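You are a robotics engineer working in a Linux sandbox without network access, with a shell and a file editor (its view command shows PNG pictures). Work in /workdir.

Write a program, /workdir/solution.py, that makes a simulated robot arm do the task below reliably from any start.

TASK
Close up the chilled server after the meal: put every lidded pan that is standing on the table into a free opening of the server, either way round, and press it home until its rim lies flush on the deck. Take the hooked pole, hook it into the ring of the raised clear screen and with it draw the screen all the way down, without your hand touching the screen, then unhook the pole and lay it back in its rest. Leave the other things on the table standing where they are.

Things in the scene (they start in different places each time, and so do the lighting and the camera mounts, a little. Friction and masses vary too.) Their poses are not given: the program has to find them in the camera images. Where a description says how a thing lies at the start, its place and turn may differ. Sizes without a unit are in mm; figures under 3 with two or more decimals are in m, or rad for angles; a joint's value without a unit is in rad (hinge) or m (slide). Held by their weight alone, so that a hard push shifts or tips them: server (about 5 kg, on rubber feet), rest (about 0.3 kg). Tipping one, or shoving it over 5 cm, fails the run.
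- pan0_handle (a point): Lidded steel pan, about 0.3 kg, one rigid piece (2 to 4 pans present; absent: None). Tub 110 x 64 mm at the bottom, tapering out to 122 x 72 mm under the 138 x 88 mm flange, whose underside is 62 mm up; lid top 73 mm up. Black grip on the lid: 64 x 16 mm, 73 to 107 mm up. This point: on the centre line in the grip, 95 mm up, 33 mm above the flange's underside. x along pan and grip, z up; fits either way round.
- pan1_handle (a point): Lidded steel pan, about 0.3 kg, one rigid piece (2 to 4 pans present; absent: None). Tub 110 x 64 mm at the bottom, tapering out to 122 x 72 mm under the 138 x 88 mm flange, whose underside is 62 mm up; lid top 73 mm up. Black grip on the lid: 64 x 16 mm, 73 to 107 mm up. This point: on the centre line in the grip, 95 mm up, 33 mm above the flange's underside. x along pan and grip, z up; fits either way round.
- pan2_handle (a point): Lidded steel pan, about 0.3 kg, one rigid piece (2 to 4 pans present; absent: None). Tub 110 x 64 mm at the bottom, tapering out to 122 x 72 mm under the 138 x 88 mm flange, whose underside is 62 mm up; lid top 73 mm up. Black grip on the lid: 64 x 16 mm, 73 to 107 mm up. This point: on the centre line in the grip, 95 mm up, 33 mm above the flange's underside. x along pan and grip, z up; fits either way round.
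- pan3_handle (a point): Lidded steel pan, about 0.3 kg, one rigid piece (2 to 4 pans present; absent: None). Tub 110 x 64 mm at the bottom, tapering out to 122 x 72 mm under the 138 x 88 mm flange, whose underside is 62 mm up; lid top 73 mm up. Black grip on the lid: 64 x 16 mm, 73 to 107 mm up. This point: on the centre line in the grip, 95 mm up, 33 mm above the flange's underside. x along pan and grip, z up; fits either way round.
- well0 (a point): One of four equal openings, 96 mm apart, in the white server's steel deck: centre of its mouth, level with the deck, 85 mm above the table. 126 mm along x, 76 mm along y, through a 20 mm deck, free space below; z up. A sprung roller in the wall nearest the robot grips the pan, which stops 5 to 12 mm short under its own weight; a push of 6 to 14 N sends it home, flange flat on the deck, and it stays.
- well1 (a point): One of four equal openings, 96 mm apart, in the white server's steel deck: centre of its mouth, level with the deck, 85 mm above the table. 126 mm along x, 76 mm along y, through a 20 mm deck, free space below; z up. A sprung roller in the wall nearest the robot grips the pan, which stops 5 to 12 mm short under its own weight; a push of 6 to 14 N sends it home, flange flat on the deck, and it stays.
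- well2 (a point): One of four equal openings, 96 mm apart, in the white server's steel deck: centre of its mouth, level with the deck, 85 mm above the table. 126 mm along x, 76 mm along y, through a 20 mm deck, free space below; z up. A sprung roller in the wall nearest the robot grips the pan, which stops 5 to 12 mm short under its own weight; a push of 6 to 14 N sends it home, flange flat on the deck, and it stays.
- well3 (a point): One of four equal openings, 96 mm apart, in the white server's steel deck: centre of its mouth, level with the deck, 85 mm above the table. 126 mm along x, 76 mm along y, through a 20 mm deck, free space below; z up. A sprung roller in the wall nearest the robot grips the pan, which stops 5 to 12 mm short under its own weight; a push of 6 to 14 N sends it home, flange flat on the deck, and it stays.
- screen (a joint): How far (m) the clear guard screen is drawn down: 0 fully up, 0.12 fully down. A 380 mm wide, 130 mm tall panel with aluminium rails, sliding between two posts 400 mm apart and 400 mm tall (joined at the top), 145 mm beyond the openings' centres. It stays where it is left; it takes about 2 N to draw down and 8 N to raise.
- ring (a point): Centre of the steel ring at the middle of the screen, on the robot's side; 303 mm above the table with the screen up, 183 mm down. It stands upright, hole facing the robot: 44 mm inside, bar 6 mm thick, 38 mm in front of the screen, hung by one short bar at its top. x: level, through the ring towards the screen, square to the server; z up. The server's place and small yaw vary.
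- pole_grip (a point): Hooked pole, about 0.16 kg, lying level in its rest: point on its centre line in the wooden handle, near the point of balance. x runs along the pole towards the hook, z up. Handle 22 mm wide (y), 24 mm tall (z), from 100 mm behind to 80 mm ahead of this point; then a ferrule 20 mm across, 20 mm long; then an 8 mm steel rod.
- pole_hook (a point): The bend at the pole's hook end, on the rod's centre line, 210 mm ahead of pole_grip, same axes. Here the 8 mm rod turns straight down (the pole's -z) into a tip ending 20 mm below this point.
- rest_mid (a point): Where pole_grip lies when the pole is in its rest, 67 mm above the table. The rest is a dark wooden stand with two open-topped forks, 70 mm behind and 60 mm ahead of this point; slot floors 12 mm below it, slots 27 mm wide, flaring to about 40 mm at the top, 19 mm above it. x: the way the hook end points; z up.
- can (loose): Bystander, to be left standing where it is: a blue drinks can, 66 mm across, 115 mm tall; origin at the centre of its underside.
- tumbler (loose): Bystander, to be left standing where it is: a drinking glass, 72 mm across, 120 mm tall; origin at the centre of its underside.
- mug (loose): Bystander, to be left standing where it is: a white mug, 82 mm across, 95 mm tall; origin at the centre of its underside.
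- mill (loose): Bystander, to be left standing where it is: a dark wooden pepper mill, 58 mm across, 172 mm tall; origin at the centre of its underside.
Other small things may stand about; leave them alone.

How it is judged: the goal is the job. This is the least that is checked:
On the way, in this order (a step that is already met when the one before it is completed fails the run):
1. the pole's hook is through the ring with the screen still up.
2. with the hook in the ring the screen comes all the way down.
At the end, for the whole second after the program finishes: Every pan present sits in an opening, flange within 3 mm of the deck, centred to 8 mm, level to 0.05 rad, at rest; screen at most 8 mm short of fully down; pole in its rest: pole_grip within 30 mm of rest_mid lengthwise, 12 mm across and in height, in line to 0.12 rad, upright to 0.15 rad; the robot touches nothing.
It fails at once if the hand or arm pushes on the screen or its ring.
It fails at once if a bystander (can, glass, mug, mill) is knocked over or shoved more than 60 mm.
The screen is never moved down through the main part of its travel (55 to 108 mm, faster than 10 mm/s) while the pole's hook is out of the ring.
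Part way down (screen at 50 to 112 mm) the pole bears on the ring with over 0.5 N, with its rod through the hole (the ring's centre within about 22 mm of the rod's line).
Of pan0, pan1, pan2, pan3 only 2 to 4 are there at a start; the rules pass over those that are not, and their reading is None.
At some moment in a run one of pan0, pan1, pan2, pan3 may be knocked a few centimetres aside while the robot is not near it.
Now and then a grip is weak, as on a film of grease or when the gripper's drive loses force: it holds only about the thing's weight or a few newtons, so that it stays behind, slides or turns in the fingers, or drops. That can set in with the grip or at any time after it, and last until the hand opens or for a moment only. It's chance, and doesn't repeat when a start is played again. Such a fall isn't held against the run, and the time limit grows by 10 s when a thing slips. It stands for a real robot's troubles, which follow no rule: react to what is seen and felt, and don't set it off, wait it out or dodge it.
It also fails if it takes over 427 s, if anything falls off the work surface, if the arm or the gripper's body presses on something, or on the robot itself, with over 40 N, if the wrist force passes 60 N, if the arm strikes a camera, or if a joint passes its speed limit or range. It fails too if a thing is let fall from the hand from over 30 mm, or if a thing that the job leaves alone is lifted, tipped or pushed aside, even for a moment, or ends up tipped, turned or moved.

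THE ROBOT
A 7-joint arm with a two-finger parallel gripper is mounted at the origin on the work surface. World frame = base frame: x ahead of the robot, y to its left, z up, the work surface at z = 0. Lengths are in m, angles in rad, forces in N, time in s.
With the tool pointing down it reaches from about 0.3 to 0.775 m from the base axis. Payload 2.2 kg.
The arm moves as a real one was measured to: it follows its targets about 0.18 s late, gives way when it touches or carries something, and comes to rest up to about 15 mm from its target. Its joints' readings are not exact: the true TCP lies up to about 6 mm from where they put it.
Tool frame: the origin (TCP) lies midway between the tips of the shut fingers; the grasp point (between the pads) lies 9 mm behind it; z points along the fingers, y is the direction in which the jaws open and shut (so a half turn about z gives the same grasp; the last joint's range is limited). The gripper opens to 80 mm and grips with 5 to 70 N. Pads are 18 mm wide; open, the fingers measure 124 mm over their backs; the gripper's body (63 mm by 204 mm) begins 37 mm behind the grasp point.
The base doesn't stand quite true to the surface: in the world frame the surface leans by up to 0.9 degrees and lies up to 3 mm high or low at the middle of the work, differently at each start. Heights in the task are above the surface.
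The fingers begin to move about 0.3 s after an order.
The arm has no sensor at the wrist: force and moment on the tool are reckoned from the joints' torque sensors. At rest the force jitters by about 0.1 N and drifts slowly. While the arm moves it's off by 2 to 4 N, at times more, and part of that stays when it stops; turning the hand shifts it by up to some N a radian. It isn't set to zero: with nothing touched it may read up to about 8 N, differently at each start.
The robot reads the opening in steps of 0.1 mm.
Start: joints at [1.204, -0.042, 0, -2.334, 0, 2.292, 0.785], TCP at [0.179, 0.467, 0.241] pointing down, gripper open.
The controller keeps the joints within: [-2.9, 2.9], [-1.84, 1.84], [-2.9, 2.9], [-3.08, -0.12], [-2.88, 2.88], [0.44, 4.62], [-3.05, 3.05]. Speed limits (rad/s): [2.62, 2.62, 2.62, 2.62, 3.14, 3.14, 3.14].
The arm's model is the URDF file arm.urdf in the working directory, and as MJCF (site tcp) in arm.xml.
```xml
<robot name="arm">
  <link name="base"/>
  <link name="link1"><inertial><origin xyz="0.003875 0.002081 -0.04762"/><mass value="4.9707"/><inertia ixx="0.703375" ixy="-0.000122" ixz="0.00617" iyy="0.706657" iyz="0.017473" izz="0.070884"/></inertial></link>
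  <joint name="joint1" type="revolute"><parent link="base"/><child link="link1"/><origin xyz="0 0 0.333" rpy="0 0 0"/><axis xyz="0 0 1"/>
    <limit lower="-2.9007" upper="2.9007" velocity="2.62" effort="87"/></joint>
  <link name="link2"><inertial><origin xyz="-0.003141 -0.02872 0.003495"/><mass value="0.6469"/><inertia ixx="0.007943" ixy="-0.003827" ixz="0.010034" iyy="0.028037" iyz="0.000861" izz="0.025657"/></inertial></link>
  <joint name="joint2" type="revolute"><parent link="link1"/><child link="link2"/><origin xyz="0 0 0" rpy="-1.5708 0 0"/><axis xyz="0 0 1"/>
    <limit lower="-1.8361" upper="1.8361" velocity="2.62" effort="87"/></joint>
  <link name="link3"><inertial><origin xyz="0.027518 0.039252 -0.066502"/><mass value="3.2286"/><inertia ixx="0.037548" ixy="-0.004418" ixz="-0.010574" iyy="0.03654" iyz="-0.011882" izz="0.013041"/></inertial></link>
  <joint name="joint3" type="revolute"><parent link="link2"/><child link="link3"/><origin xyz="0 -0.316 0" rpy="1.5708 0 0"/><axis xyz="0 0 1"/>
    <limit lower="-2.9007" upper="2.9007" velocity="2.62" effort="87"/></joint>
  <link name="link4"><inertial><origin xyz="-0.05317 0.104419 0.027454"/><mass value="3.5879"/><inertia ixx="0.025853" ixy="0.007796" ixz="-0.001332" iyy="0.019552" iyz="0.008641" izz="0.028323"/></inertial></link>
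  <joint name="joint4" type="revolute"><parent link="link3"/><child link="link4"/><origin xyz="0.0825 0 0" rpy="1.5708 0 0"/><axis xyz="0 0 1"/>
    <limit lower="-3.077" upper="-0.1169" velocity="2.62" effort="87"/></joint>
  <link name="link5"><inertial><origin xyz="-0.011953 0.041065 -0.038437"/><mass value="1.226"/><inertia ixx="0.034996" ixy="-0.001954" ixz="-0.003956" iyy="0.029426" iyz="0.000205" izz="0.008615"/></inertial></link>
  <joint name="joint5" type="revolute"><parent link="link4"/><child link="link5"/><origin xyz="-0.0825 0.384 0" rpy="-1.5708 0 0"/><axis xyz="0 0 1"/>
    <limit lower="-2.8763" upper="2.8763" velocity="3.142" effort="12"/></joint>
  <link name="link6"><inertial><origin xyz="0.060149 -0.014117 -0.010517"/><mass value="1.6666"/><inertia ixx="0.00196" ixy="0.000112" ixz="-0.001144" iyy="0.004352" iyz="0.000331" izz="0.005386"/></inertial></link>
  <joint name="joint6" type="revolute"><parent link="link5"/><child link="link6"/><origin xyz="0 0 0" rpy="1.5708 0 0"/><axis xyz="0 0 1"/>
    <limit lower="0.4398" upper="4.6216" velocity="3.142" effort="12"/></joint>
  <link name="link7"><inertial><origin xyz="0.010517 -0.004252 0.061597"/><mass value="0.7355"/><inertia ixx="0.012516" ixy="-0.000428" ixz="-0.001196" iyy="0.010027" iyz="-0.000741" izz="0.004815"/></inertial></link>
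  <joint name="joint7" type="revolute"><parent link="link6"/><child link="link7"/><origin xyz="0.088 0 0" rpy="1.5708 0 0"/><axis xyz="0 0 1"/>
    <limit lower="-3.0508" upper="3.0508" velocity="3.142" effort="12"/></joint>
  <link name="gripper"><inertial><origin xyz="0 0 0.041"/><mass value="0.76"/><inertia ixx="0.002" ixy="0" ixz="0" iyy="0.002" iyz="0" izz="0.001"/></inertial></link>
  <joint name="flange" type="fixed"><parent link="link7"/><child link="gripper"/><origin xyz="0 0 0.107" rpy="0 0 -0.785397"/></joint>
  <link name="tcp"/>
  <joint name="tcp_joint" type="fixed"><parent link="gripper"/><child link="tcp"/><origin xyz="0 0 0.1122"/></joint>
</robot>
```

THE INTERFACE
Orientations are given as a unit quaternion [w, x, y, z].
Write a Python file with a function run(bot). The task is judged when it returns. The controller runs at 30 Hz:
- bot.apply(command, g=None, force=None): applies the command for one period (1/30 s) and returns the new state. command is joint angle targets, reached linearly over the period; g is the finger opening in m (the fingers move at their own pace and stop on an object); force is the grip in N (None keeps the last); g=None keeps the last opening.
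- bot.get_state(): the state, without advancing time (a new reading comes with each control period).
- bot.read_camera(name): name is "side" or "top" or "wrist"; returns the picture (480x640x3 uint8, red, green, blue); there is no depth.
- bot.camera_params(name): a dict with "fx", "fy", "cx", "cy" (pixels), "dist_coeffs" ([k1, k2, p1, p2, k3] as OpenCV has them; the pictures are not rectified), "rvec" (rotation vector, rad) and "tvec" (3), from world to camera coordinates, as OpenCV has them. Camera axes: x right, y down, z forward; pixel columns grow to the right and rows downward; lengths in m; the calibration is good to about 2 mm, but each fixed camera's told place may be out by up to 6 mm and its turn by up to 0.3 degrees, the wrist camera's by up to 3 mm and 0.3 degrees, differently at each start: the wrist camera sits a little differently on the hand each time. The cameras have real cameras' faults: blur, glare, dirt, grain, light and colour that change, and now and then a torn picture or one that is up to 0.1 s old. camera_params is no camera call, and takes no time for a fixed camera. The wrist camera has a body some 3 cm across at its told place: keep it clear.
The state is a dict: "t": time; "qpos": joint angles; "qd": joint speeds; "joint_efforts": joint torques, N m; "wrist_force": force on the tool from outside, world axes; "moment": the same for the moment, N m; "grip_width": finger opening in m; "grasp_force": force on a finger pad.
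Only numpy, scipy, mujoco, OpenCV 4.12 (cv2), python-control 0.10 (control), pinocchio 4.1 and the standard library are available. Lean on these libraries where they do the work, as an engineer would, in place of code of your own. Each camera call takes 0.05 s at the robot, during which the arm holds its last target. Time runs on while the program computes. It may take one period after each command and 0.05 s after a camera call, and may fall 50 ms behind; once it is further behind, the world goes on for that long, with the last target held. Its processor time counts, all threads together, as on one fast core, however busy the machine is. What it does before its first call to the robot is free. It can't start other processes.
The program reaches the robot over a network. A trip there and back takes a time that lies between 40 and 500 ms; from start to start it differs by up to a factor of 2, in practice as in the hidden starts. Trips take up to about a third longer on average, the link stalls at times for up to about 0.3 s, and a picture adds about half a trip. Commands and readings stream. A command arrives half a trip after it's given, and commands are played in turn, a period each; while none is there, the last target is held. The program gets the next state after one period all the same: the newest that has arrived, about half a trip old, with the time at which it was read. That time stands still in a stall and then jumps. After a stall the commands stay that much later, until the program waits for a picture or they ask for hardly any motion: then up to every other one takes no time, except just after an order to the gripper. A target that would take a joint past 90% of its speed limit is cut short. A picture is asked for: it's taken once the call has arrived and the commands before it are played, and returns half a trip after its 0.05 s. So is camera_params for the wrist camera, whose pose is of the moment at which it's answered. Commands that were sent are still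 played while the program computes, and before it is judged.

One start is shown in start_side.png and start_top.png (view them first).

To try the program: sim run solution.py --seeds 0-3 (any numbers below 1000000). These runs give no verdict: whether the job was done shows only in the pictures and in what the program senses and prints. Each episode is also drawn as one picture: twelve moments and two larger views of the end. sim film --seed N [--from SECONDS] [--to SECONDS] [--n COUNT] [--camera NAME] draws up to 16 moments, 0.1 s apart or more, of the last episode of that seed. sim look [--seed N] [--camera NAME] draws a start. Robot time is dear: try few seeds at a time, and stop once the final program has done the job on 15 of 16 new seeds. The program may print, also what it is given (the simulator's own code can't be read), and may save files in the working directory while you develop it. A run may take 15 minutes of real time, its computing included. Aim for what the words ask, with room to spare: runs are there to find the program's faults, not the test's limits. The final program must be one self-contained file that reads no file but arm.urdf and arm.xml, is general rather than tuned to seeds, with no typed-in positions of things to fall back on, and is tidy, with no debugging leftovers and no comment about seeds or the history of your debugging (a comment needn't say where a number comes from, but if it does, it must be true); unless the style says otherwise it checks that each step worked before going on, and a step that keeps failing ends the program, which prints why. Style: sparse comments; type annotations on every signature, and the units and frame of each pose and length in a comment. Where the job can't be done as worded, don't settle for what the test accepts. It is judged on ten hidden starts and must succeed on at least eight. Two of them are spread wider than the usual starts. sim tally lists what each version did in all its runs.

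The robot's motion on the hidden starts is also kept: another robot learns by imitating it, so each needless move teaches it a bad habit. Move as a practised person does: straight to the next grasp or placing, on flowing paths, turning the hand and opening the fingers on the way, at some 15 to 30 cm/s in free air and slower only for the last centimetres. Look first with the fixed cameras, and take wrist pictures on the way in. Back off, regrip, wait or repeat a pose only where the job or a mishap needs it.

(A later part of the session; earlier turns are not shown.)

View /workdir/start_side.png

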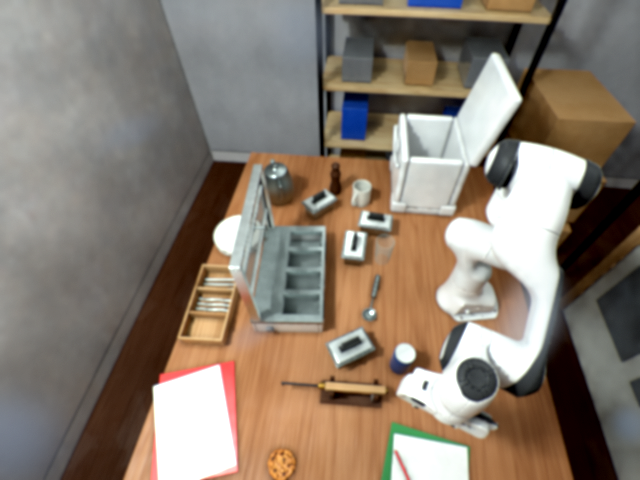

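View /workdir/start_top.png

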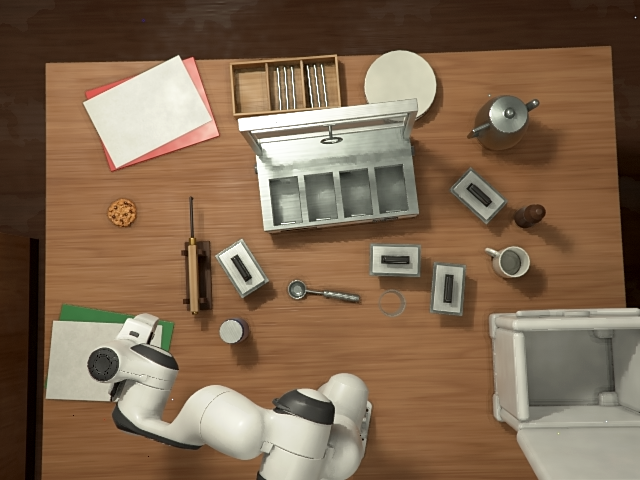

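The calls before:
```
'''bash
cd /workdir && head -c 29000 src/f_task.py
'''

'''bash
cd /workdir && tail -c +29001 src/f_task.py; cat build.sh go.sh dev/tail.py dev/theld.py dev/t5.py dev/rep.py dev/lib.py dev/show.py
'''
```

```text

# ---------------------------------------------------------------- the job

HOVER = 0.075  # height above a grasp from which the wrist camera looks, m
MARGIN = 0.014  # clearance wanted round the hand, m
PRESS = 22.0  # N
ATTEMPTS = 4
THREAD = 0.009  # the rod above the ring's centre when the hook is centred in the hole, m
BEARING = 0.018  # the rod below the ring's centre when it bears on the ring, m
HOOK_DEPTH = 0.017  # the hook beyond the ring, m
BALANCE = 0.0  # the pole's centre of mass along its x, m
FRAME_POINTS = shell([*POSTS, box((0.129, 0.161), (-0.21, 0.21), (0.30, 0.33)), box((0.139, 0.141), (-0.19, 0.19), (0.09, 0.26))], 0.018)
RING_POINTS = shell([box((0.104, 0.110), (-0.028, 0.028), (0.165, 0.25))])
DECK_POINTS = shell([box((-0.074, 0.165), (-0.21, 0.21), (0, 0))], 0.02)[::2]
PAN_POINTS = shell([PAN_BODY[0], PAN_BODY[2]], 0.02)
POLE_POINTS = shell(POLE_BODY[:2], 0.02)
FORK_POINTS = shell([box((x - 0.008, x + 0.008), (-0.03, 0.03), (-0.02, 0.019)) for x in (-0.07, 0.06)], 0.02)


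@dataclass
class Grasp:
    hand: Array  # hand pose in the thing's frame
    width: float  # of the thing between the pads, m
    opening: float  # of the fingers on the way in, m
    effort: float  # how much less welcome than the best grasp, in m of travel
    roll: float = 0.0  # by which the closing fingers roll the thing, rad


@dataclass
class PanPlan:
    cost: float  # in m of travel
    grasp: Grasp
    well: int
    turn: float  # of the pan in its opening: none or a half turn, rad


@dataclass
class Hold:
    """The pole in the fingers."""
    pose: Array  # hand frame
    width: float  # m

    def lost(self, width: float) -> bool:
        return width < self.width - 0.005

    def hand_for(self, ring: Array, ahead: float, up: float) -> Array:
        """Hand pose with the pole level and its bend ahead of and above the centre of pose ring, m."""
        return ring @ shifted((ahead - HOOK, 0, up)) @ inv(self.pose)


PAN_GRASPS = [Grasp(pose((x, 0, 0.003 - PAD), yaw), 0.016, 0.044, 8 * abs(x))
              for yaw in (0, np.pi) for x in (0, -0.012, 0.012)]
PAN_GRASPS += [Grasp(pose((0, 0, 0.003 - PAD), yaw), 0.064, 0.080, 0.3) for yaw in (-np.pi / 2, np.pi / 2)]
POLE_GRASPS = [Grasp(pose((x, 0, z), 0, -pitch) @ pose((0, 0, -PAD)), 0.022, 0.050,
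                     1.0 * (0.35 - pitch) + 4 * abs(x - BALANCE) + 30 * (z - 0.003) + 2 * abs(roll), roll)
               for pitch, x, z, roll in product((0.35, 0.26, 0.13, 0.0), (BALANCE, 0.02, 0.035, -0.02, -0.04), (0.003, 0.008), (0, -0.17, 0.17))]


class Job:
    def __init__(self, bot: Any) -> None:
        self.arm = arm = Arm(bot, Kinematics())
        top, side = arm.look("top"), arm.look("side")
        arm.kin.hand(arm.q)
        self.scene = scene = Scene(top, side, arm.kin.data.xpos.copy())
        self.shift = np.eye(4)  # from the top camera's world to the wrist camera's
        self.server, self.server_seen = scene.server, False
        self.rest = scene.pole.copy()
        self.pole: Array | None = scene.pole  # None while it is in the hand
        self.seated: dict[int, Array] = {}
        self.pans = list(scene.pans)
        self.last_held = np.eye(4)  # where a pan was when last felt in the fingers
        self.parking = arm.hand
        self.drop: float | None = None  # how far the screen was last seen to be down, m

    # -- keeping clear

    def obstacles(self, but: Array | None = None) -> Array:
        """World points (m) on everything known to be in the way, except the pan or pole at pose but."""
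        things = [(self.server, FRAME_POINTS), (self.server, RING_POINTS), (self.server, DECK_POINTS),
                  (self.shift, self.scene.loose_points()), *((pan, PAN_POINTS) for pan in (*self.pans, *self.seated.values()))]
        things.append((self.rest, FORK_POINTS))
        if self.pole is not None:
            things.append((self.pole, POLE_POINTS))
        return np.vstack([carry(frame, points) for frame, points in things if frame is not but])

    def crowding(self, hands: Sequence[Array], boxes: Sequence[Box], points: Array) -> Array:
        """Cost of each hand pose for lack of clearance, in m of travel."""
        hands = np.array(hands)
        tight = np.maximum(MARGIN - clearance(hands, boxes, points, MARGIN), 0) / MARGIN
        bulky = np.maximum(MARGIN - clearance(hands, boxes, carry(self.shift, self.scene.bulk), MARGIN), 0) / MARGIN
        return tight + 2 * tight ** 2 + 0.5 * bulky

    def travel(self, goal: Array, floor: float, boxes: Sequence[Box], points: Array, **options: Any) -> bool:
        """Go to hand pose goal on one arc, crossing with the TCP at least at height floor (m) and clear of points."""
        start = self.arm.here
        front = self.server @ pose((-0.13, 0, 0))
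        best: tuple[float, Array] | None = None
        for extra, detour in sorted(product((0, 0.02, 0.05, 0.09), (0, 0.5, 1)), key=lambda c: c[0] + 0.06 * c[1]):
            height = floor + extra
            up, down = (raised(hand, max(0, height - hand[2, 3])) for hand in (start, goal))
            legs = [(up, FAST), (down, FAST), (goal, 0.6 * FAST)]
            if detour:
                middle = track_poses((hand_vector(up) + hand_vector(down))[None] / 2)[0]
                middle[:3, 3] -= detour * max(0.04, carry(inv(front), middle[:3, 3])[0]) * front[:3, 0]
                legs.insert(1, (middle, FAST))
            track = make_track(start, legs, 0.65)
            crowding = self.crowding(track_poses(track[::4]), boxes, points)
            excess = max(0, crowding.max() - max(crowding[0], crowding[-1]))
            cost = excess + 2 * extra + 0.12 * detour
            if best is None or cost < best[0]:
                best = cost, track
            if excess < 0.05:
                break
        return self.arm.follow(best[1], **options)

    def floor(self) -> float:
        """Height (m) of the top of the low clutter."""
        return self.server[2, 3] - DECK_HEIGHT + CLUTTER_TOP

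    def table(self, height: float, near: Array) -> Array:
        """The pose near, laid parallel to the table and height (m) above it."""
        local = inv(self.server) @ near
        return self.server @ pose((*local[:2, 3], height - DECK_HEIGHT), yaw_of(local))

    # -- looking

    def adopt(self, told: Array, seen: Array) -> None:
        """Move what is known only from the top camera by the error found at one thing (poses told and seen)."""
        change = pose(seen[:3, 3] - told[:3, 3])
        self.shift = change @ self.shift
        self.pans = [change @ pan for pan in self.pans]
        self.rest, self.pole = change @ self.rest, change @ self.pole
        if not self.server_seen:
            self.server = change @ self.server

    def see_server(self, view: View, blockers: Sequence[Box] = ()) -> bool:
        hidden = [*blockers, *(part for pan in self.seated.values() for part in placed(pan, PAN_BODY))]
        if self.server_seen:
            span, heights, sigma = 0.008, (0,), (0.003, 0.003, 0.003, 0.006, 0.006, 0.008)
        else:
            span, heights, sigma = 0.028, (0, -0.006, 0.006), (0.004, 0.004, 0.006, 0.012, 0.012, 0.015)
        steps = spread(span, 0.002)
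        guesses = [self.server @ shifted(step) for step in product(steps, steps, heights)]
        found = best_fit(view, SERVER.edges, guesses, sigma, SERVER.solids, hidden)
        log("server", view, found, SERVER.edges)  #DEV
        if found.support < 0.5 or found.count < 40:
            return False
        if not self.server_seen:
            self.adopt(self.server, found.pose)
        self.server, self.server_seen = found.pose, True
        return True

    def see_pan(self, view: View, planes: Sequence[Array], half: float) -> Array | None:
        """Pose of a pan lying in the xy plane of one of the given poses, within half (m) of it."""
        matches = [(score - 2 * norm(guess[:2, 3] - plane[:2, 3]), guess) for plane in planes
                   for score, guess in search(view, PAN, plane, (half, half), HALF_TURN, count=2)
                   if score > 0.7 and not any(norm(guess[:2, 3] - pan[:2, 3]) < 0.04 for pan in self.seated.values())]
        loose = len(planes) > 1
        small = (0, -0.002, 0.002)
        steps = list(product(small, small, (0, -0.005, 0.005, -0.01, 0.01) if loose else (0, -0.005, 0.005), (0,), (0,), (0, -0.03, 0.03)))
        sigma = (0.004, 0.004, 0.008, 0.08, 0.08, 0.04) if loose else (0.004, 0.004, 0.004, 0.01, 0.01, 0.04)
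        fits = [best_fit(view, PAN.edges, [guess @ nudge(step) for step in steps], sigma, PAN.solids)
                for _, guess in sorted(matches, key=lambda match: -match[0])[:8 if loose else 1]]
        found = max(fits, key=lambda f: f.support, default=None)
        if found: log("pan %.2f" % max(m[0] for m in matches), view, found, PAN.edges)  #DEV
        return found.pose if found and found.support > 0.5 else None

    def see_pole(self, view: View, near: Array, half: float, turn: float) -> Array | None:
        """Pose of the pole lying within half (m) and turn (rad) of pose near."""
        score, guess = search(view, POLE, near, (half, half), np.arange(-turn, turn, 0.02), 0.002)[0]
        steps = product((0, -0.002, 0.002, -0.004, 0.004, -0.006, 0.006), (0, -0.001, 0.001), (0, -0.003, 0.003))
        found = best_fit(view, POLE.edges, [guess @ shifted(step) for step in steps], (0.004, 0.004, 0.002, 0.003, 0.003, 0.03))
        log("pole %.2f" % score, view, found, POLE.edges)  #DEV
        return found.pose if score > 0.8 and found.support > 0.5 else None

    def see_slipped(self, view: View, model: Model, held: Array, pitch: float, slide: float) -> Fit:
        """Find a thing last known at held (hand frame), pitched by up to pitch (rad) and slid by up to slide (m)."""
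        pad = self.arm.hand @ shifted((0, 0, PAD))
        slid = np.array([shifted((x, 0, z - PAD)) @ held for x, z in product(spread(slide, 0.002), np.arange(-0.018, 0.015, 0.002))])
        guesses = np.concatenate([[self.arm.hand @ held], *(pad @ nudge((0, 0, 0, 0, turn, 0)) @ slid for turn in spread(pitch, 0.04))])
        sigma = np.abs(held[:3, :3].T) @ np.array([(0.003, 0.001, 0.003), (0.005, 0.05, 0.005)]).T
        found = best_fit(view, model.edges, guesses, sigma.T.ravel(), model.solids, tries=12)
        log("slipped", view, found, model.edges)  #DEV
        return found

    def see_held_pan(self, view: View, held: Array) -> Array | None:
        """Pose in the hand frame of the pan last known at held."""
        hand = self.arm.hand
        guesses = [hand @ shifted(step) @ held for step in product(spread(0.003, 0.001), spread(0.004, 0.001), spread(0.003, 0.0015))]
        sigma = np.abs(held[:3, :3].T) @ np.array([(0.002, 0.002, 0.0015), (0.005, 0.015, 0.008)]).T
        found = best_fit(view, PAN.edges, guesses, sigma.T.ravel(), PAN.solids)
        log("held", view, found, PAN.edges)  #DEV
        if found.support < 0.56:
            slipped = self.see_slipped(view, PAN, inv(hand) @ found.pose, 0.4, 0.012)
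            found = slipped if slipped.support > found.support + 0.08 else found
        return inv(hand) @ found.pose if found.support > 0.4 else None

    # -- pans

    def well(self, index: int) -> Array:
        """Pose of a pan that is home in an opening."""
        return self.server @ pose((0, WELL_Y[index], PAN_SEAT))

    def free_wells(self) -> list[int]:
        return [index for index in range(len(WELL_Y)) if index not in self.seated]

    def plan_pan(self, pan: Array) -> list[PanPlan]:
        """The cheapest way to put a pan into each free opening."""
        now, points, wells = hand_vector(self.arm.here), self.obstacles(pan), self.free_wells()
        ends, plans = list(product(wells, (0, np.pi))), []
        for grasp in PAN_GRASPS:
            boxes, pick = hand_boxes(grasp.opening)[:4], pan @ grasp.hand
            places = [self.well(index) @ pose(yaw=turn) @ grasp.hand for index, turn in ends]
            at_pick = grasp.effort + self.crowding([raised(pick, z) for z in (0, 0.06, 0.13)], boxes, points).max()
            at_place = self.crowding([raised(place, z) for place in places for z in (0.04, 0.09)], boxes, points)
            a = hand_vector(pick)
            for (index, turn), place, crowding in zip(ends, places, at_place.reshape(-1, 2).max(1)):
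                b = hand_vector(place)
                wound_up = sum(abs(v[3] - np.arctan2(v[1], v[0]) - np.pi / 4) > 2.7 for v in (a, b))
                turning = abs(a[3] - now[3]) + abs(b[3] - a[3]) + 0.5 * abs(b[3])
                cost = at_pick + crowding + 9 * wound_up + 0.08 * turning + norm((a - b)[:2]) ** 2
                plans.append(PanPlan(cost, grasp, index, turn))
        return [min((plan for plan in plans if plan.well == index), key=lambda plan: plan.cost) for index in wells]

    def assign(self) -> PanPlan:
        """Plan for the first of the loose pans that leaves the others openings that suit them."""
        if len(self.pans) > len(self.free_wells()):
            raise Failure("there are more pans than free openings")
        plans = [self.plan_pan(pan) for pan in self.pans]
        plan = plans[0][linear_sum_assignment([[plan.cost for plan in row] for row in plans])[1][0]]
        say("plan", "%.3f" % plan.cost, hand_vector(plan.grasp.hand), plan.well, plan.turn)  #DEV
        return plan

    def approach_pan(self) -> PanPlan | None:
        """Go above the first loose pan and find it in the wrist picture."""
        plan = self.assign()
        opening = plan.grasp.opening
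        self.travel(raised(self.pans[0] @ plan.grasp.hand, HOVER), self.floor() + 0.04, hand_boxes(opening),
                    self.obstacles(), cue=(0.4, opening))
        for half in (0.075, 0.11):
            seen = self.see_pan(self.arm.look(), [self.pans[0]], half)
            if seen is not None:
                break
        else:
            return None
        moved = offset(self.pans[0], seen)
        knocked = norm(moved[:2]) > (0.014 if self.server_seen else 0.032) or abs(moved[5]) > 0.12
        say("moved", moved, knocked)  #DEV
        if not knocked:
            self.adopt(self.pans[0], seen)
        self.pans[0] = seen
        return self.assign() if knocked else plan

    def grip(self, pick: Array, grasp: Grasp) -> None:
        """Come down the fingers' line, or straight down if they lean, to hand pose pick, and shut them."""
        arm = self.arm
        aside = offset(arm.here, raised(pick, arm.here[2, 3] - pick[2, 3]))
        legs = [(raised(pick, 0.045), 0.16), (raised(pick, 0.012), 0.12), (pick, 0.06)]
        if norm(aside[:3]) > 0.025 or norm(aside[3:]) > 0.2:
            legs[0] = (raised(pick, HOVER), 0.2)
        if abs(arm.width - grasp.opening) > 0.005:
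            arm.order(grasp.opening)
            arm.wait(FINGER_DELAY)
        arm.move(legs, 0.45, cue=(-FINGER_DELAY, 0.0))

    def insert_pan(self, pan: Array, plan: PanPlan) -> bool:
        """Carry the gripped pan, which stood at pose pan, to its opening and press it home; False if it is lost."""
        arm, width = self.arm, self.arm.width
        home = pose(yaw=plan.turn)
        held = inv(plan.grasp.hand @ shifted(offset(pan @ plan.grasp.hand, arm.hand)[:3] * (1, 0, 1)))

        def lost() -> bool:
            if arm.width > width - 0.006:
                self.last_held = arm.hand @ held
            return arm.width <= width - 0.006

        def hand_at(height: float) -> Array:
            return self.well(plan.well) @ shifted((0, 0, height)) @ home @ inv(held)

        def short() -> float:
            return offset(self.well(plan.well), arm.hand @ held)[2]

        self.last_held = pan
        arm.order(lift=PAN_WEIGHT)
        if not self.travel(hand_at(0.087), self.floor() + 0.022 + PAN_HEIGHT - held[2, 3],
                           [*hand_boxes(width), *placed(held, PAN_BODY[:2])], self.obstacles(), stop=lost):
            return False
        for _ in range(ATTEMPTS):
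            view = arm.look()
            if lost():
                return False
            seen = self.see_held_pan(view, held)
            if seen is None or not self.see_server(view, placed(arm.hand @ seen, PAN_BODY)):
                continue
            held, free_force = seen, arm.force[2]
            legs = [(hand_at(0.072), 0.08), (hand_at(0.055), 0.06), (hand_at(0.012), 0.11), (hand_at(0), 0.07)]
            if (arm.move(legs, 0.35, stop=lambda: lost() or (short() > 0.03 and arm.force[2] - free_force > 12), free=0.4)
                    and arm.wait(1.0, lambda: short() < 0.04) and self.press(plan.well, held, free_force)):
                return True
            if lost():
                return False
            arm.order(lift=PAN_WEIGHT)
            if not arm.move([(hand_at(0.087), 0.12)], 0.4, stop=lost, free=0):
                return False
        raise Failure("a pan will not go into its opening")

    def press(self, index: int, held: Array, free_force: float) -> bool:
        """Press until the pan bears the push with its flange on the deck. held: the pan, hand frame; free_force in N."""
        arm = self.arm
        for push in (PRESS, PRESS + 7, PRESS + 14):
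            arm.order(lift=-push)
            arm.wait(0.35)
            seen = self.see_held_pan(arm.look(), held) if arm.width > 0.01 else None
            pan = inv(self.well(index)) @ arm.hand @ (held if seen is None else seen)
            say("short", pan[:3, 3], tilt_of(pan), "by fk", (inv(self.well(index)) @ arm.hand @ held)[:3, 3], "F %.1f" % (arm.force[2] - free_force))  #DEV
            if pan[2, 3] > 0.025 or arm.width < 0.01:
                break
            if pan[2, 3] < 0.003 and norm(pan[:2, 3]) < 0.008 and tilt_of(pan) < 0.05 and arm.force[2] - free_force > 18:
                self.seated[index] = self.well(index)
                return True
        return False

    def find_fallen_pan(self) -> Array | None:
        """Look for the pan that left the fingers at last_held: on the table, on the deck or askew between."""
        arm = self.arm
        spot = self.table(PAN_HEIGHT, self.last_held)
        height = max(0.18, min(0.25, self.last_held[2, 3] + 0.06))
        if inside(self.server, CABINET, spot[:3, 3], 0.05):
            height = 0.255
        above = pose((*spot[:2, 3], spot[2, 3] - PAN_HEIGHT + height), yaw_of(arm.here))
        ahead = max(0, carry(inv(self.server), above[:3, 3])[0] + 0.02) if height > 0.25 else 0
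        above[:3, 3] -= ahead * self.server[:3, 0]
        arm.order(0.044, lift=0)
        self.travel(above, above[2, 3], hand_boxes(0.044), self.obstacles())
        view = arm.look()
        flat = [raised(spot, z) for z in (0, 0.03, 0.06, DECK_HEIGHT) if z < height - 0.13]
        tilts = [nudge((0, 0, 0, tilt * np.cos(way), tilt * np.sin(way), 0))
                 for tilt, way in product((0.25, 0.5), np.arange(8) * np.pi / 4)]
        for planes in (flat, [plane @ tilt for plane in flat for tilt in tilts]):
            seen = self.see_pan(view, planes, 0.11)
            if seen is not None and all(norm(seen[:2, 3] - pan[:2, 3]) > 0.04 for pan in self.pans):
                return seen
        return None

    def survey_pans(self) -> None:
        """Swing the arm out of the top camera's way and list the loose pans afresh."""
        arm = self.arm
        arm.order(0.044, lift=0)
        self.travel(self.parking, self.floor() + 0.13, hand_boxes(0.044), self.obstacles())
        self.pans = [self.table(PAN_HEIGHT, self.shift @ pan) for pan in find_pans(arm.look("top"), self.scene.server)]

    def seat_pans(self) -> None:
        arm, plan, mishaps = self.arm, None, 0
        total = len(self.seated) + len(self.pans)
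        while self.pans:
            if plan is None:
                self.pans.sort(key=lambda pan: norm(pan[:2, 3] - arm.here[:2, 3]))
                plan = self.approach_pan()
            fallen = None
            if plan is not None:
                pan = self.last_held = self.pans.pop(0)
                self.grip(pan @ plan.grasp.hand, plan.grasp)
                if arm.grips(plan.grasp.width) and self.insert_pan(pan, plan):
                    arm.release(plan.grasp.opening)
                    plan = None
                    continue
                print("A pan slipped from the fingers")
                say("pan lost at", self.last_held[:3, 3], "w", arm.width)  #DEV
                arm.release(plan.grasp.opening)
                fallen = self.find_fallen_pan()
            mishaps += 1
            if mishaps > 2 * ATTEMPTS:
                raise Failure("the pans keep getting away")
            if fallen is None:
                plan = None
                self.survey_pans()
            else:
                self.pans.insert(0, fallen)
                plan = self.assign()
        if len(self.seated) < total:
            raise Failure("a pan is not to be found standing anywhere")

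    # -- pole and screen

    def ring(self, drop: float) -> Array:
        """Pose of the ring with the screen drawn down by drop, m."""
        return self.server @ pose(RING_UP - [0, 0, drop])

    def choose_pole_grasp(self) -> Grasp:
        points, kin = self.obstacles(self.pole), self.arm.kin
        picks = [self.pole @ pose(roll=grasp.roll) @ grasp.hand for grasp in POLE_GRASPS]
        costs = self.crowding(picks, hand_boxes(0.05), points) + [grasp.effort for grasp in POLE_GRASPS]
        for number in np.argsort(costs):
            lowest = self.ring(TRAVEL) @ pose((-HOOK - 0.03, 0, 0)) @ POLE_GRASPS[number].hand
            if all(kin.margin(kin.solve(hand, self.arm.q)) > 0.14 for hand in (picks[number], lowest)):
                say("pole grasp", hand_vector(POLE_GRASPS[number].hand), POLE_GRASPS[number].roll, clearance(np.array([picks[number]]), hand_boxes(0.05), points))  #DEV
                return POLE_GRASPS[number]
        raise Failure("no grasp of the pole lets the arm reach the ring")

    def approach_pole(self) -> Grasp:
        grasp = self.choose_pole_grasp()
        hover = raised(self.pole @ pose(roll=grasp.roll) @ grasp.hand, HOVER + 0.01)
        self.travel(hover, self.floor() + 0.04, hand_boxes(grasp.opening), self.obstacles(), cue=(0.4, grasp.opening))
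        return grasp

    def find_pole_in_rest(self) -> bool:
        """Look down at the rest; True if the pole lies in it."""
        for _ in range(2):
            seen = self.see_pole(self.arm.look(), self.table(POLE_HEIGHT, self.rest), 0.04, 0.15)
            if seen is not None:
                say("pole vs rest", offset(self.rest, seen))  #DEV
                self.pole = seen
                return True
        return False

    def pick_pole(self, grasp: Grasp) -> Hold | None:
        arm = self.arm
        lying = self.pole @ pose(roll=grasp.roll)
        self.grip(lying @ grasp.hand, grasp)
        arm.wait(0.35)
        view = arm.look()
        if not arm.grips(grasp.width):
            arm.release(grasp.opening)
            return None
        log_grasp(arm, lying @ grasp.hand)  #DEV
        held = inv(grasp.hand @ nudge(offset(lying @ grasp.hand, arm.hand) * (1, 0, 1, 0, 1, 0)))
        small = np.array([0, -1, 1, -2, 2, -3, 3]) * 0.001
        guesses = [arm.hand @ held @ shifted((x, y, 0)) for x, y in product(small, small)]
        found = best_fit(view, POLE.edges, guesses, (0.002, 0.003, 0.0007, 0.003, 0.001, 0.006))
        log("gripped", view, found, POLE.edges); say("held", offset(np.eye(4), held), offset(arm.hand, found.pose))  #DEV
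        self.pole = None
        arm.order(lift=POLE_WEIGHT)
        return Hold(inv(arm.hand) @ found.pose if found.support > 0.45 else held, arm.width)

    def check_hold(self, view: View, hold: Hold) -> bool:
        """Bring hold up to date; False if the pole has slipped or is gone."""
        arm = self.arm
        if hold.lost(arm.width):
            return False
        found = fit(view, POLE.edges, arm.hand @ hold.pose, (0.0004, 0.001, 0.0003, 0.003, 0.01, 0.004), reach=4)
        ends = fit(view, POLE_STEPS, found.pose, [1e-5] * 6, reach=1.5)
        change = offset(arm.hand @ hold.pose, found.pose)
        log("hold", view, found, POLE.edges); say("change", change, "ends %.2f" % ends.support)  #DEV
        if found.support > 0.5 and ends.support > 0.4 and abs(change[4]) < 0.025:
            hold.pose = inv(arm.hand) @ found.pose
            return True
        slipped = self.see_slipped(view, POLE, hold.pose, 1.0, 0.04)
        change = offset(arm.hand @ hold.pose, slipped.pose)
        say("slip", change)  #DEV
        if slipped.support < 0.45 or (norm(change[:3]) < 0.002 and abs(change[4]) < 0.025):
            return slipped.support >= 0.45
        print("The pole slipped in the fingers")
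        hold.pose = inv(arm.hand) @ slipped.pose
        return False

    def see_screen(self, view: View, hold: Hold, drops: Vec) -> Array | None:
        """Pose of the ring, with the screen drawn down by one of drops (m)."""
        hidden = placed(self.arm.hand @ hold.pose, POLE_BODY)
        if not self.see_server(view, hidden):
            return None
        found = best_fit(view, SCREEN, [self.ring(drop) for drop in drops], (0.0005, 0.002, 0.004, 0.005, 0.002, 0.003),
                         blockers=hidden)
        log("screen %.4f" % -offset(self.ring(0), found.pose)[2], view, found, SCREEN)  #DEV
        if found.support < 0.45 or found.count < 25:
            return None
        self.drop = -offset(self.ring(0), found.pose)[2]
        return found.pose

    def vantage(self, hold: Hold, drop: float) -> Array:
        """Hand pose short of the ring, tipped up so that the wrist camera sees it; drop in m."""
        ready = hold.hand_for(self.ring(drop), -0.04, 0.02)
        for pitch in (0.58, 0.5, 0.42, 0.35) if drop < 0.05 else (0.35,):
            hand = pose(ready[:3, 3], yaw_of(self.server), -pitch)
            if self.arm.kin.margin(self.arm.kin.solve(hand, self.arm.q)) > 0.15:
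                return hand
        return ready

    def hook_ring(self, hold: Hold) -> Array | None:
        """Thread the hook through the ring and return the ring's pose; None if the pole slips first."""
        arm = self.arm
        expected = self.drop or 0.0

        def lost() -> bool:
            return hold.lost(arm.width)

        clear = raised(arm.here, self.floor() + 0.04 - arm.here[2, 3])
        if not arm.move([(clear, 0.2), (self.vantage(hold, expected), FAST)], 0.65, stop=lost):
            return None
        for attempt in range(ATTEMPTS):
            view = arm.look()
            if not self.check_hold(view, hold):
                return None
            reach = 0.04 if attempt < 2 else TRAVEL
            ring = self.see_screen(view, hold, sorted(np.arange(max(0, expected - reach), min(TRAVEL, expected + reach), 0.001),
                                                      key=lambda drop: abs(drop - expected)))
            if ring is None:
                continue
            free_force = arm.force
            legs = [(hold.hand_for(ring, -0.032, THREAD), 0.15), (hold.hand_for(ring, HOOK_DEPTH, THREAD), 0.06)]
            if arm.move(legs, 0.4, stop=lambda: lost() or (free_force - arm.force) @ ring[:3, 0] > 9):
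                view = arm.look()
                steady = self.check_hold(view, hold)
                hook = offset(ring, arm.hand @ hold.pose @ shifted((HOOK, 0, 0)))
                say("hook vs ring", hook)  #DEV
                if steady and hook[0] > 0.009 and norm(hook[1:3]) < 0.019:
                    return ring
                if not steady:
                    self.unhook(hold, ring)
                    return None
            if lost() or not arm.move([(arm.here @ hold.pose @ shifted((-0.05, 0, 0)) @ inv(hold.pose), 0.08),
                                       (self.vantage(hold, expected), 0.15)], 0.4, stop=lost, free=0):
                return None
        raise Failure("the hook will not go through the ring")

    def draw_screen(self, hold: Hold, ring: Array) -> bool:
        """Draw the hooked screen down and unhook; True if it is seen to be down."""
        arm = self.arm
        bottom = ring @ shifted((0, 0, self.drop - TRAVEL))
        down = False
        for overshoot in (0.010, 0.018, 0.026):
            legs = [(hold.hand_for(ring, HOOK_DEPTH, -BEARING), 0.09), (hold.hand_for(bottom, HOOK_DEPTH, 0.005 - BEARING), 0.12),
                    (hold.hand_for(bottom, HOOK_DEPTH, -BEARING - overshoot), 0.06)]
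            if not (arm.move(legs, 0.4, stop=lambda: hold.lost(arm.width), free=0)
                    and arm.move([(hold.hand_for(bottom, HOOK_DEPTH, THREAD), 0.1)], 0.3, free=0)):
                return False
            view = arm.look()
            steady = self.check_hold(view, hold)
            seen = self.see_screen(view, hold, np.arange(TRAVEL + 0.002, self.drop - 0.005, -0.001))
            if seen is None and steady:
                self.drop = TRAVEL
            ring = bottom @ shifted((0, 0, TRAVEL - min(self.drop, TRAVEL)))
            down = self.drop > TRAVEL - 0.004
            if down
```

```text
or not steady:
                break
        self.unhook(hold, ring)
        return down

    def unhook(self, hold: Hold, ring: Array) -> None:
        """Level the pole about its hook, centre the hook in the ring at pose ring, and draw it out."""
        arm = self.arm
        if hold.lost(arm.width):
            return
        now = offset(ring, arm.here @ hold.pose @ shifted((HOOK, 0, 0)))
        legs = []
        if now[0] > -0.008:
            legs = [(ring @ pose((HOOK_DEPTH, 0, THREAD), pitch=share * now[4]) @ shifted((-HOOK, 0, 0)) @ inv(hold.pose), 0.1)
                    for share in np.linspace(1, 0, 2 + int(abs(now[4]) / 0.12))[1:]]
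        if abs(now[4]) > 0.05 and legs:
            arm.move(legs, 0.3, free=0)
            legs = []
        arm.move([*legs, (hold.hand_for(ring, -0.03, THREAD), 0.09)], 0.3, stop=lambda: hold.lost(arm.width), free=0)

    def lay_pole(self, hold: Hold, grasp: Grasp) -> None:
        """Lay the pole in its rest and lift the hand off it."""
        arm = self.arm
        home = self.rest @ pose(roll=grasp.roll)
        boxes = [*hand_boxes(arm.width), *placed(hold.pose, POLE_BODY)]
        if not hold.lost(arm.width) and self.travel(raised(home @ inv(hold.pose), 0.05), self.floor() + 0.045, boxes,
                                                    self.obstacles(), stop=lambda: hold.lost(arm.width)):
            self.check_hold(arm.look(), hold)
            if not hold.lost(arm.width):
                place = home @ inv(hold.pose)
                arm.move([(raised(place, 0.035), 0.1), (raised(place, 0.01), 0.08), (raised(place, -0.001), 0.05)], 0.4, free=0.4)
        arm.release(grasp.opening)
        self.travel(raised(home @ grasp.hand, HOVER + 0.01), self.floor() + 0.02, hand_boxes(grasp.opening), self.obstacles())

    def work(self) -> None:
        if not self.pans:
            raise Failure("no pan is to be seen on the table")
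        for _ in range(ATTEMPTS):
            self.seat_pans()
            grasp = self.approach_pole()
            self.pans = [self.table(PAN_HEIGHT, self.shift @ pan) for pan in find_pans(self.arm.look("top"), self.scene.server)]
            if not self.pans or not self.free_wells():
                break
        if not self.find_pole_in_rest():
            raise Failure("the pole is not in its rest")
        self.shift, self.rest = shifted(self.pole[:3, 3] - self.scene.pole[:3, 3]), self.pole.copy()
        for _ in range(ATTEMPTS):
            hold = self.pick_pole(grasp)
            ring = self.hook_ring(hold) if hold else None
            down = ring is not None and self.draw_screen(hold, ring)
            self.lay_pole(hold or Hold(inv(grasp.hand), np.inf), grasp)
            if not self.find_pole_in_rest():
                raise Failure("the pole is not in its rest")
            if down:
                return
        raise Failure("the screen will not come down")


def run(bot: Any) -> None:
    try:
        Job(bot).work()
    except Failure as reason:
        print(f"Stopped: {reason}")
    else:
        print("Done: pans seated, screen down, pole in its rest")
cd /workdir
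cat src/[a-f]_*.py dev/tail.py > dev/sol_dev.py
cat src/[a-f]_*.py | grep -v '#DEV' > solution.py
# usage: go.sh seeds
cd /workdir; sh build.sh; sim run dev/sol_dev.py --seeds $1 > data/last.txt; python - <<'P'
import re,os
t=open('data/last.txt').read()
for blk in re.split(r'(?m)^(?=seed \d+: )',t):
    m=re.match(r'seed (\d+)',blk);n=re.search(r'LOG (\S+)',blk)
    if m and n:os.replace(n[1],f'data/s{m[1]}.pkl')
print('\n'.join(l for l in t.splitlines() if 'LOG' not in l))
P

# ---- development logging
import pickle as _pk, time as _tm, traceback as _tb
np.set_printoptions(precision=4, suppress=True, linewidth=170)
_L = dict(pics=[], fits=[], steps=[], text=[]); _B = [None]
def say(*a):
    s = "%6.2f " % _B[0].get_state()["t"] + " ".join(str(x) for x in a); _L["text"].append(s)
def log(name, view, found, edges):
    pts, px, _ = view.outline(edges, found.pose)
    _L["fits"].append((name, view.number, found.pose, found.support, found.count, px[view.sees(pts)]))
    say(name, "pic", view.number, "sup %.2f n %d" % (found.support, found.count), found.pose[:3, 3], Rotation.from_matrix(found.pose[:3, :3]).as_euler("ZYX"))
def log_grasp(arm, pick):
    say("grasp err", offset(pick, arm.hand), "w", arm.width)
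_look = Arm.look
def _look2(self, name="wrist"):
    v = _look(self, name); v.number = len(_L["pics"])
    _L["pics"].append(dict(name=name, image=_B[0].last, camera=v.camera, hand=self.hand, width=self.width, state=self.state, step=len(_L["steps"]), params=self.wrist_lens if name == "wrist" else self.bot.camera_params(name)))
    return v
Arm.look = _look2
_step = Arm.step
def _step2(self, q, *a, **k):
    _step(self, q, *a, **k); _L["steps"].append((q, _B[0].cmd, self.state, self.bias.copy(), self.lift))
Arm.step = _step2
class _Bot:
    def __init__(s, b): s.b = b
    def apply(s, c, **k): s.cmd = c; return s.b.apply(c, **k)
    def read_camera(s, n): s.last = s.b.read_camera(n); return s.last
    def __getattr__(s, k): return getattr(s.b, k)
_run = run
def run(bot):
    _B[0] = _Bot(bot)
    try: _run(_B[0])
    except Exception: print(_tb.format_exc())
    n = "/workdir/data/run_%d.pkl" % _tm.time_ns(); print("LOG", n); _pk.dump(_L, open(n, "wb"))
exec(open('dev/lib.py').read())
class A:pass
J=Job.__new__(Job);J.arm=A()
import builtins
for s in sys.argv[1:]:
    L=load(s)
    for f in L['fits']:
        if f[0] in('held','seated') and L['pics'][f[1]]['width']<.02 or f[0] in('held','seated') and L['pics'][f[1]]['width']>.06:
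            p=L['pics'][f[1]];J.arm.hand=p['hand'];old=inv(p['hand'])@f[2];yaw=round(yaw_of(old)/(np.pi/2))*np.pi/2
            prior=pose((round(old[0,3]/.012)*.012,0,.005),yaw);v=view_of(p);sup=[]
            bf=best_fit
            def best_fit(*a,**k):r=bf(*a,**k);sup.append(round(r.support,2));return r
            t=time.process_time();h=J.see_held_pan(v,prior);t=time.process_time()-t;best_fit=bf
            print(s,f[1],f[0],sup,'%.2f'%f[3],None if h is None else offset(pose(yaw=yaw),h),'%.2f'%t)
exec(open('dev/lib.py').read())
out=[]
for s,i in((11,3),(11,7),(15,4),(19,4),(19,7),(19,8)):
    L=load(s);p=L['pics'][i];f=[f for f in L['fits'] if f[1]==i][0];old=inv(p['hand'])@f[2];yaw=round(yaw_of(old)/(np.pi/2))*np.pi/2;v=view_of(p)
    G=np.array([p['hand']@pose(np.add(x,[round(old[0,3]/.012)*.012,0,.004]),yaw) for x in product(spread(.006,.0005),spread(.004,.0005),spread(.007,.001))])
    E=PAN.edges[v.sees(carry(G[0],PAN.edges[:,:3]),placed(G[0],PAN.solids))];sc=v.match(E,G);S=G[sc.argmax()]
    r=fit(v,PAN.edges,S,(.002,.002,.002,.005,.005,.008),PAN.solids,reach=2.5);print(s,i,sc.max(),offset(p['hand']@pose(yaw=yaw),S)[:3],r.support,offset(p['hand']@pose(yaw=yaw),r.pose))
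    x,y,k=165,135,2.2;im=v.image[y:y+265,x:x+300,::-1];im=cv2.resize((255*(im/255)**.6).astype('u1'),None,fx=k,fy=k,interpolation=2)
    for u in v.outline(E,r.pose)[1]:cv2.circle(im,tuple(((u-[x,y]+.5)*k-.5).round().astype(int)),1,(0,255,0),-1)
    out.append(im)
cv2.imwrite('data/z.png',np.vstack([np.hstack(out[:3]),np.hstack(out[3:])]))
def rep(f,a,b):
    s=open('src/'+f).read();assert a in s,a;open('src/'+f,'w').write(s.replace(a,b))
def between(f,a,b,new):
    s=open('src/'+f).read();i=s.index(a);j=s.index(b,i);open('src/'+f,'w').write(s[:i]+new+s[j:])
exec(open('solution.py').read())
import pickle,sys,time
np.set_printoptions(precision=4,suppress=True,linewidth=170)
def load(s): return pickle.load(open(f'data/s{s}.pkl','rb'))
def view_of(p):
    v=View(p['image'],p['params'],p['camera'])
    if p['name']=='wrist':v.hand=placed(p['hand'],hand_in_view(p['width']))
    return v
def eul(P): return np.r_[P[:3,3],Rotation.from_matrix(P[:3,:3]).as_euler('ZYX')]
import pickle,sys,cv2,numpy as np
L=pickle.load(open(f'data/s{sys.argv[1]}.pkl','rb'))
if len(sys.argv)==2: print('\n'.join(L['text']));sys.exit()
ids=range(2,len(L['pics'])) if sys.argv[2]=='all' else [int(x) for x in sys.argv[2:]]
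out=[]
for i in ids:
    im=L['pics'][i]['image'][...,::-1].copy()
    if im.mean()<60:im=(255*(im/255)**.55).astype('u1')
    fs={f[0].split()[0]:f for f in L['fits'] if f[1]==i}
    for k,f in enumerate(fs.values()):
        c=[(0,255,0),(255,0,255),(255,255,0),(0,0,255)][k%4]
        for u in f[5]:cv2.circle(im,tuple((u*8).round().astype(int)),6,c,-1,shift=3)
        cv2.putText(im,f'{i} {f[0]} {f[3]:.2f}',(5,470-22*k),0,.7,c,2)
    out.append(im)
w=3 if len(out)<10 else 4
while len(out)%w:out.append(out[0]*0)
m=np.vstack([np.hstack(out[i:i+w]) for i in range(0,len(out),w)]);k=min(1,2000/m.shape[1])
cv2.imwrite('data/z.png',cv2.resize(m,None,fx=k,fy=k,interpolation=cv2.INTER_AREA))
```

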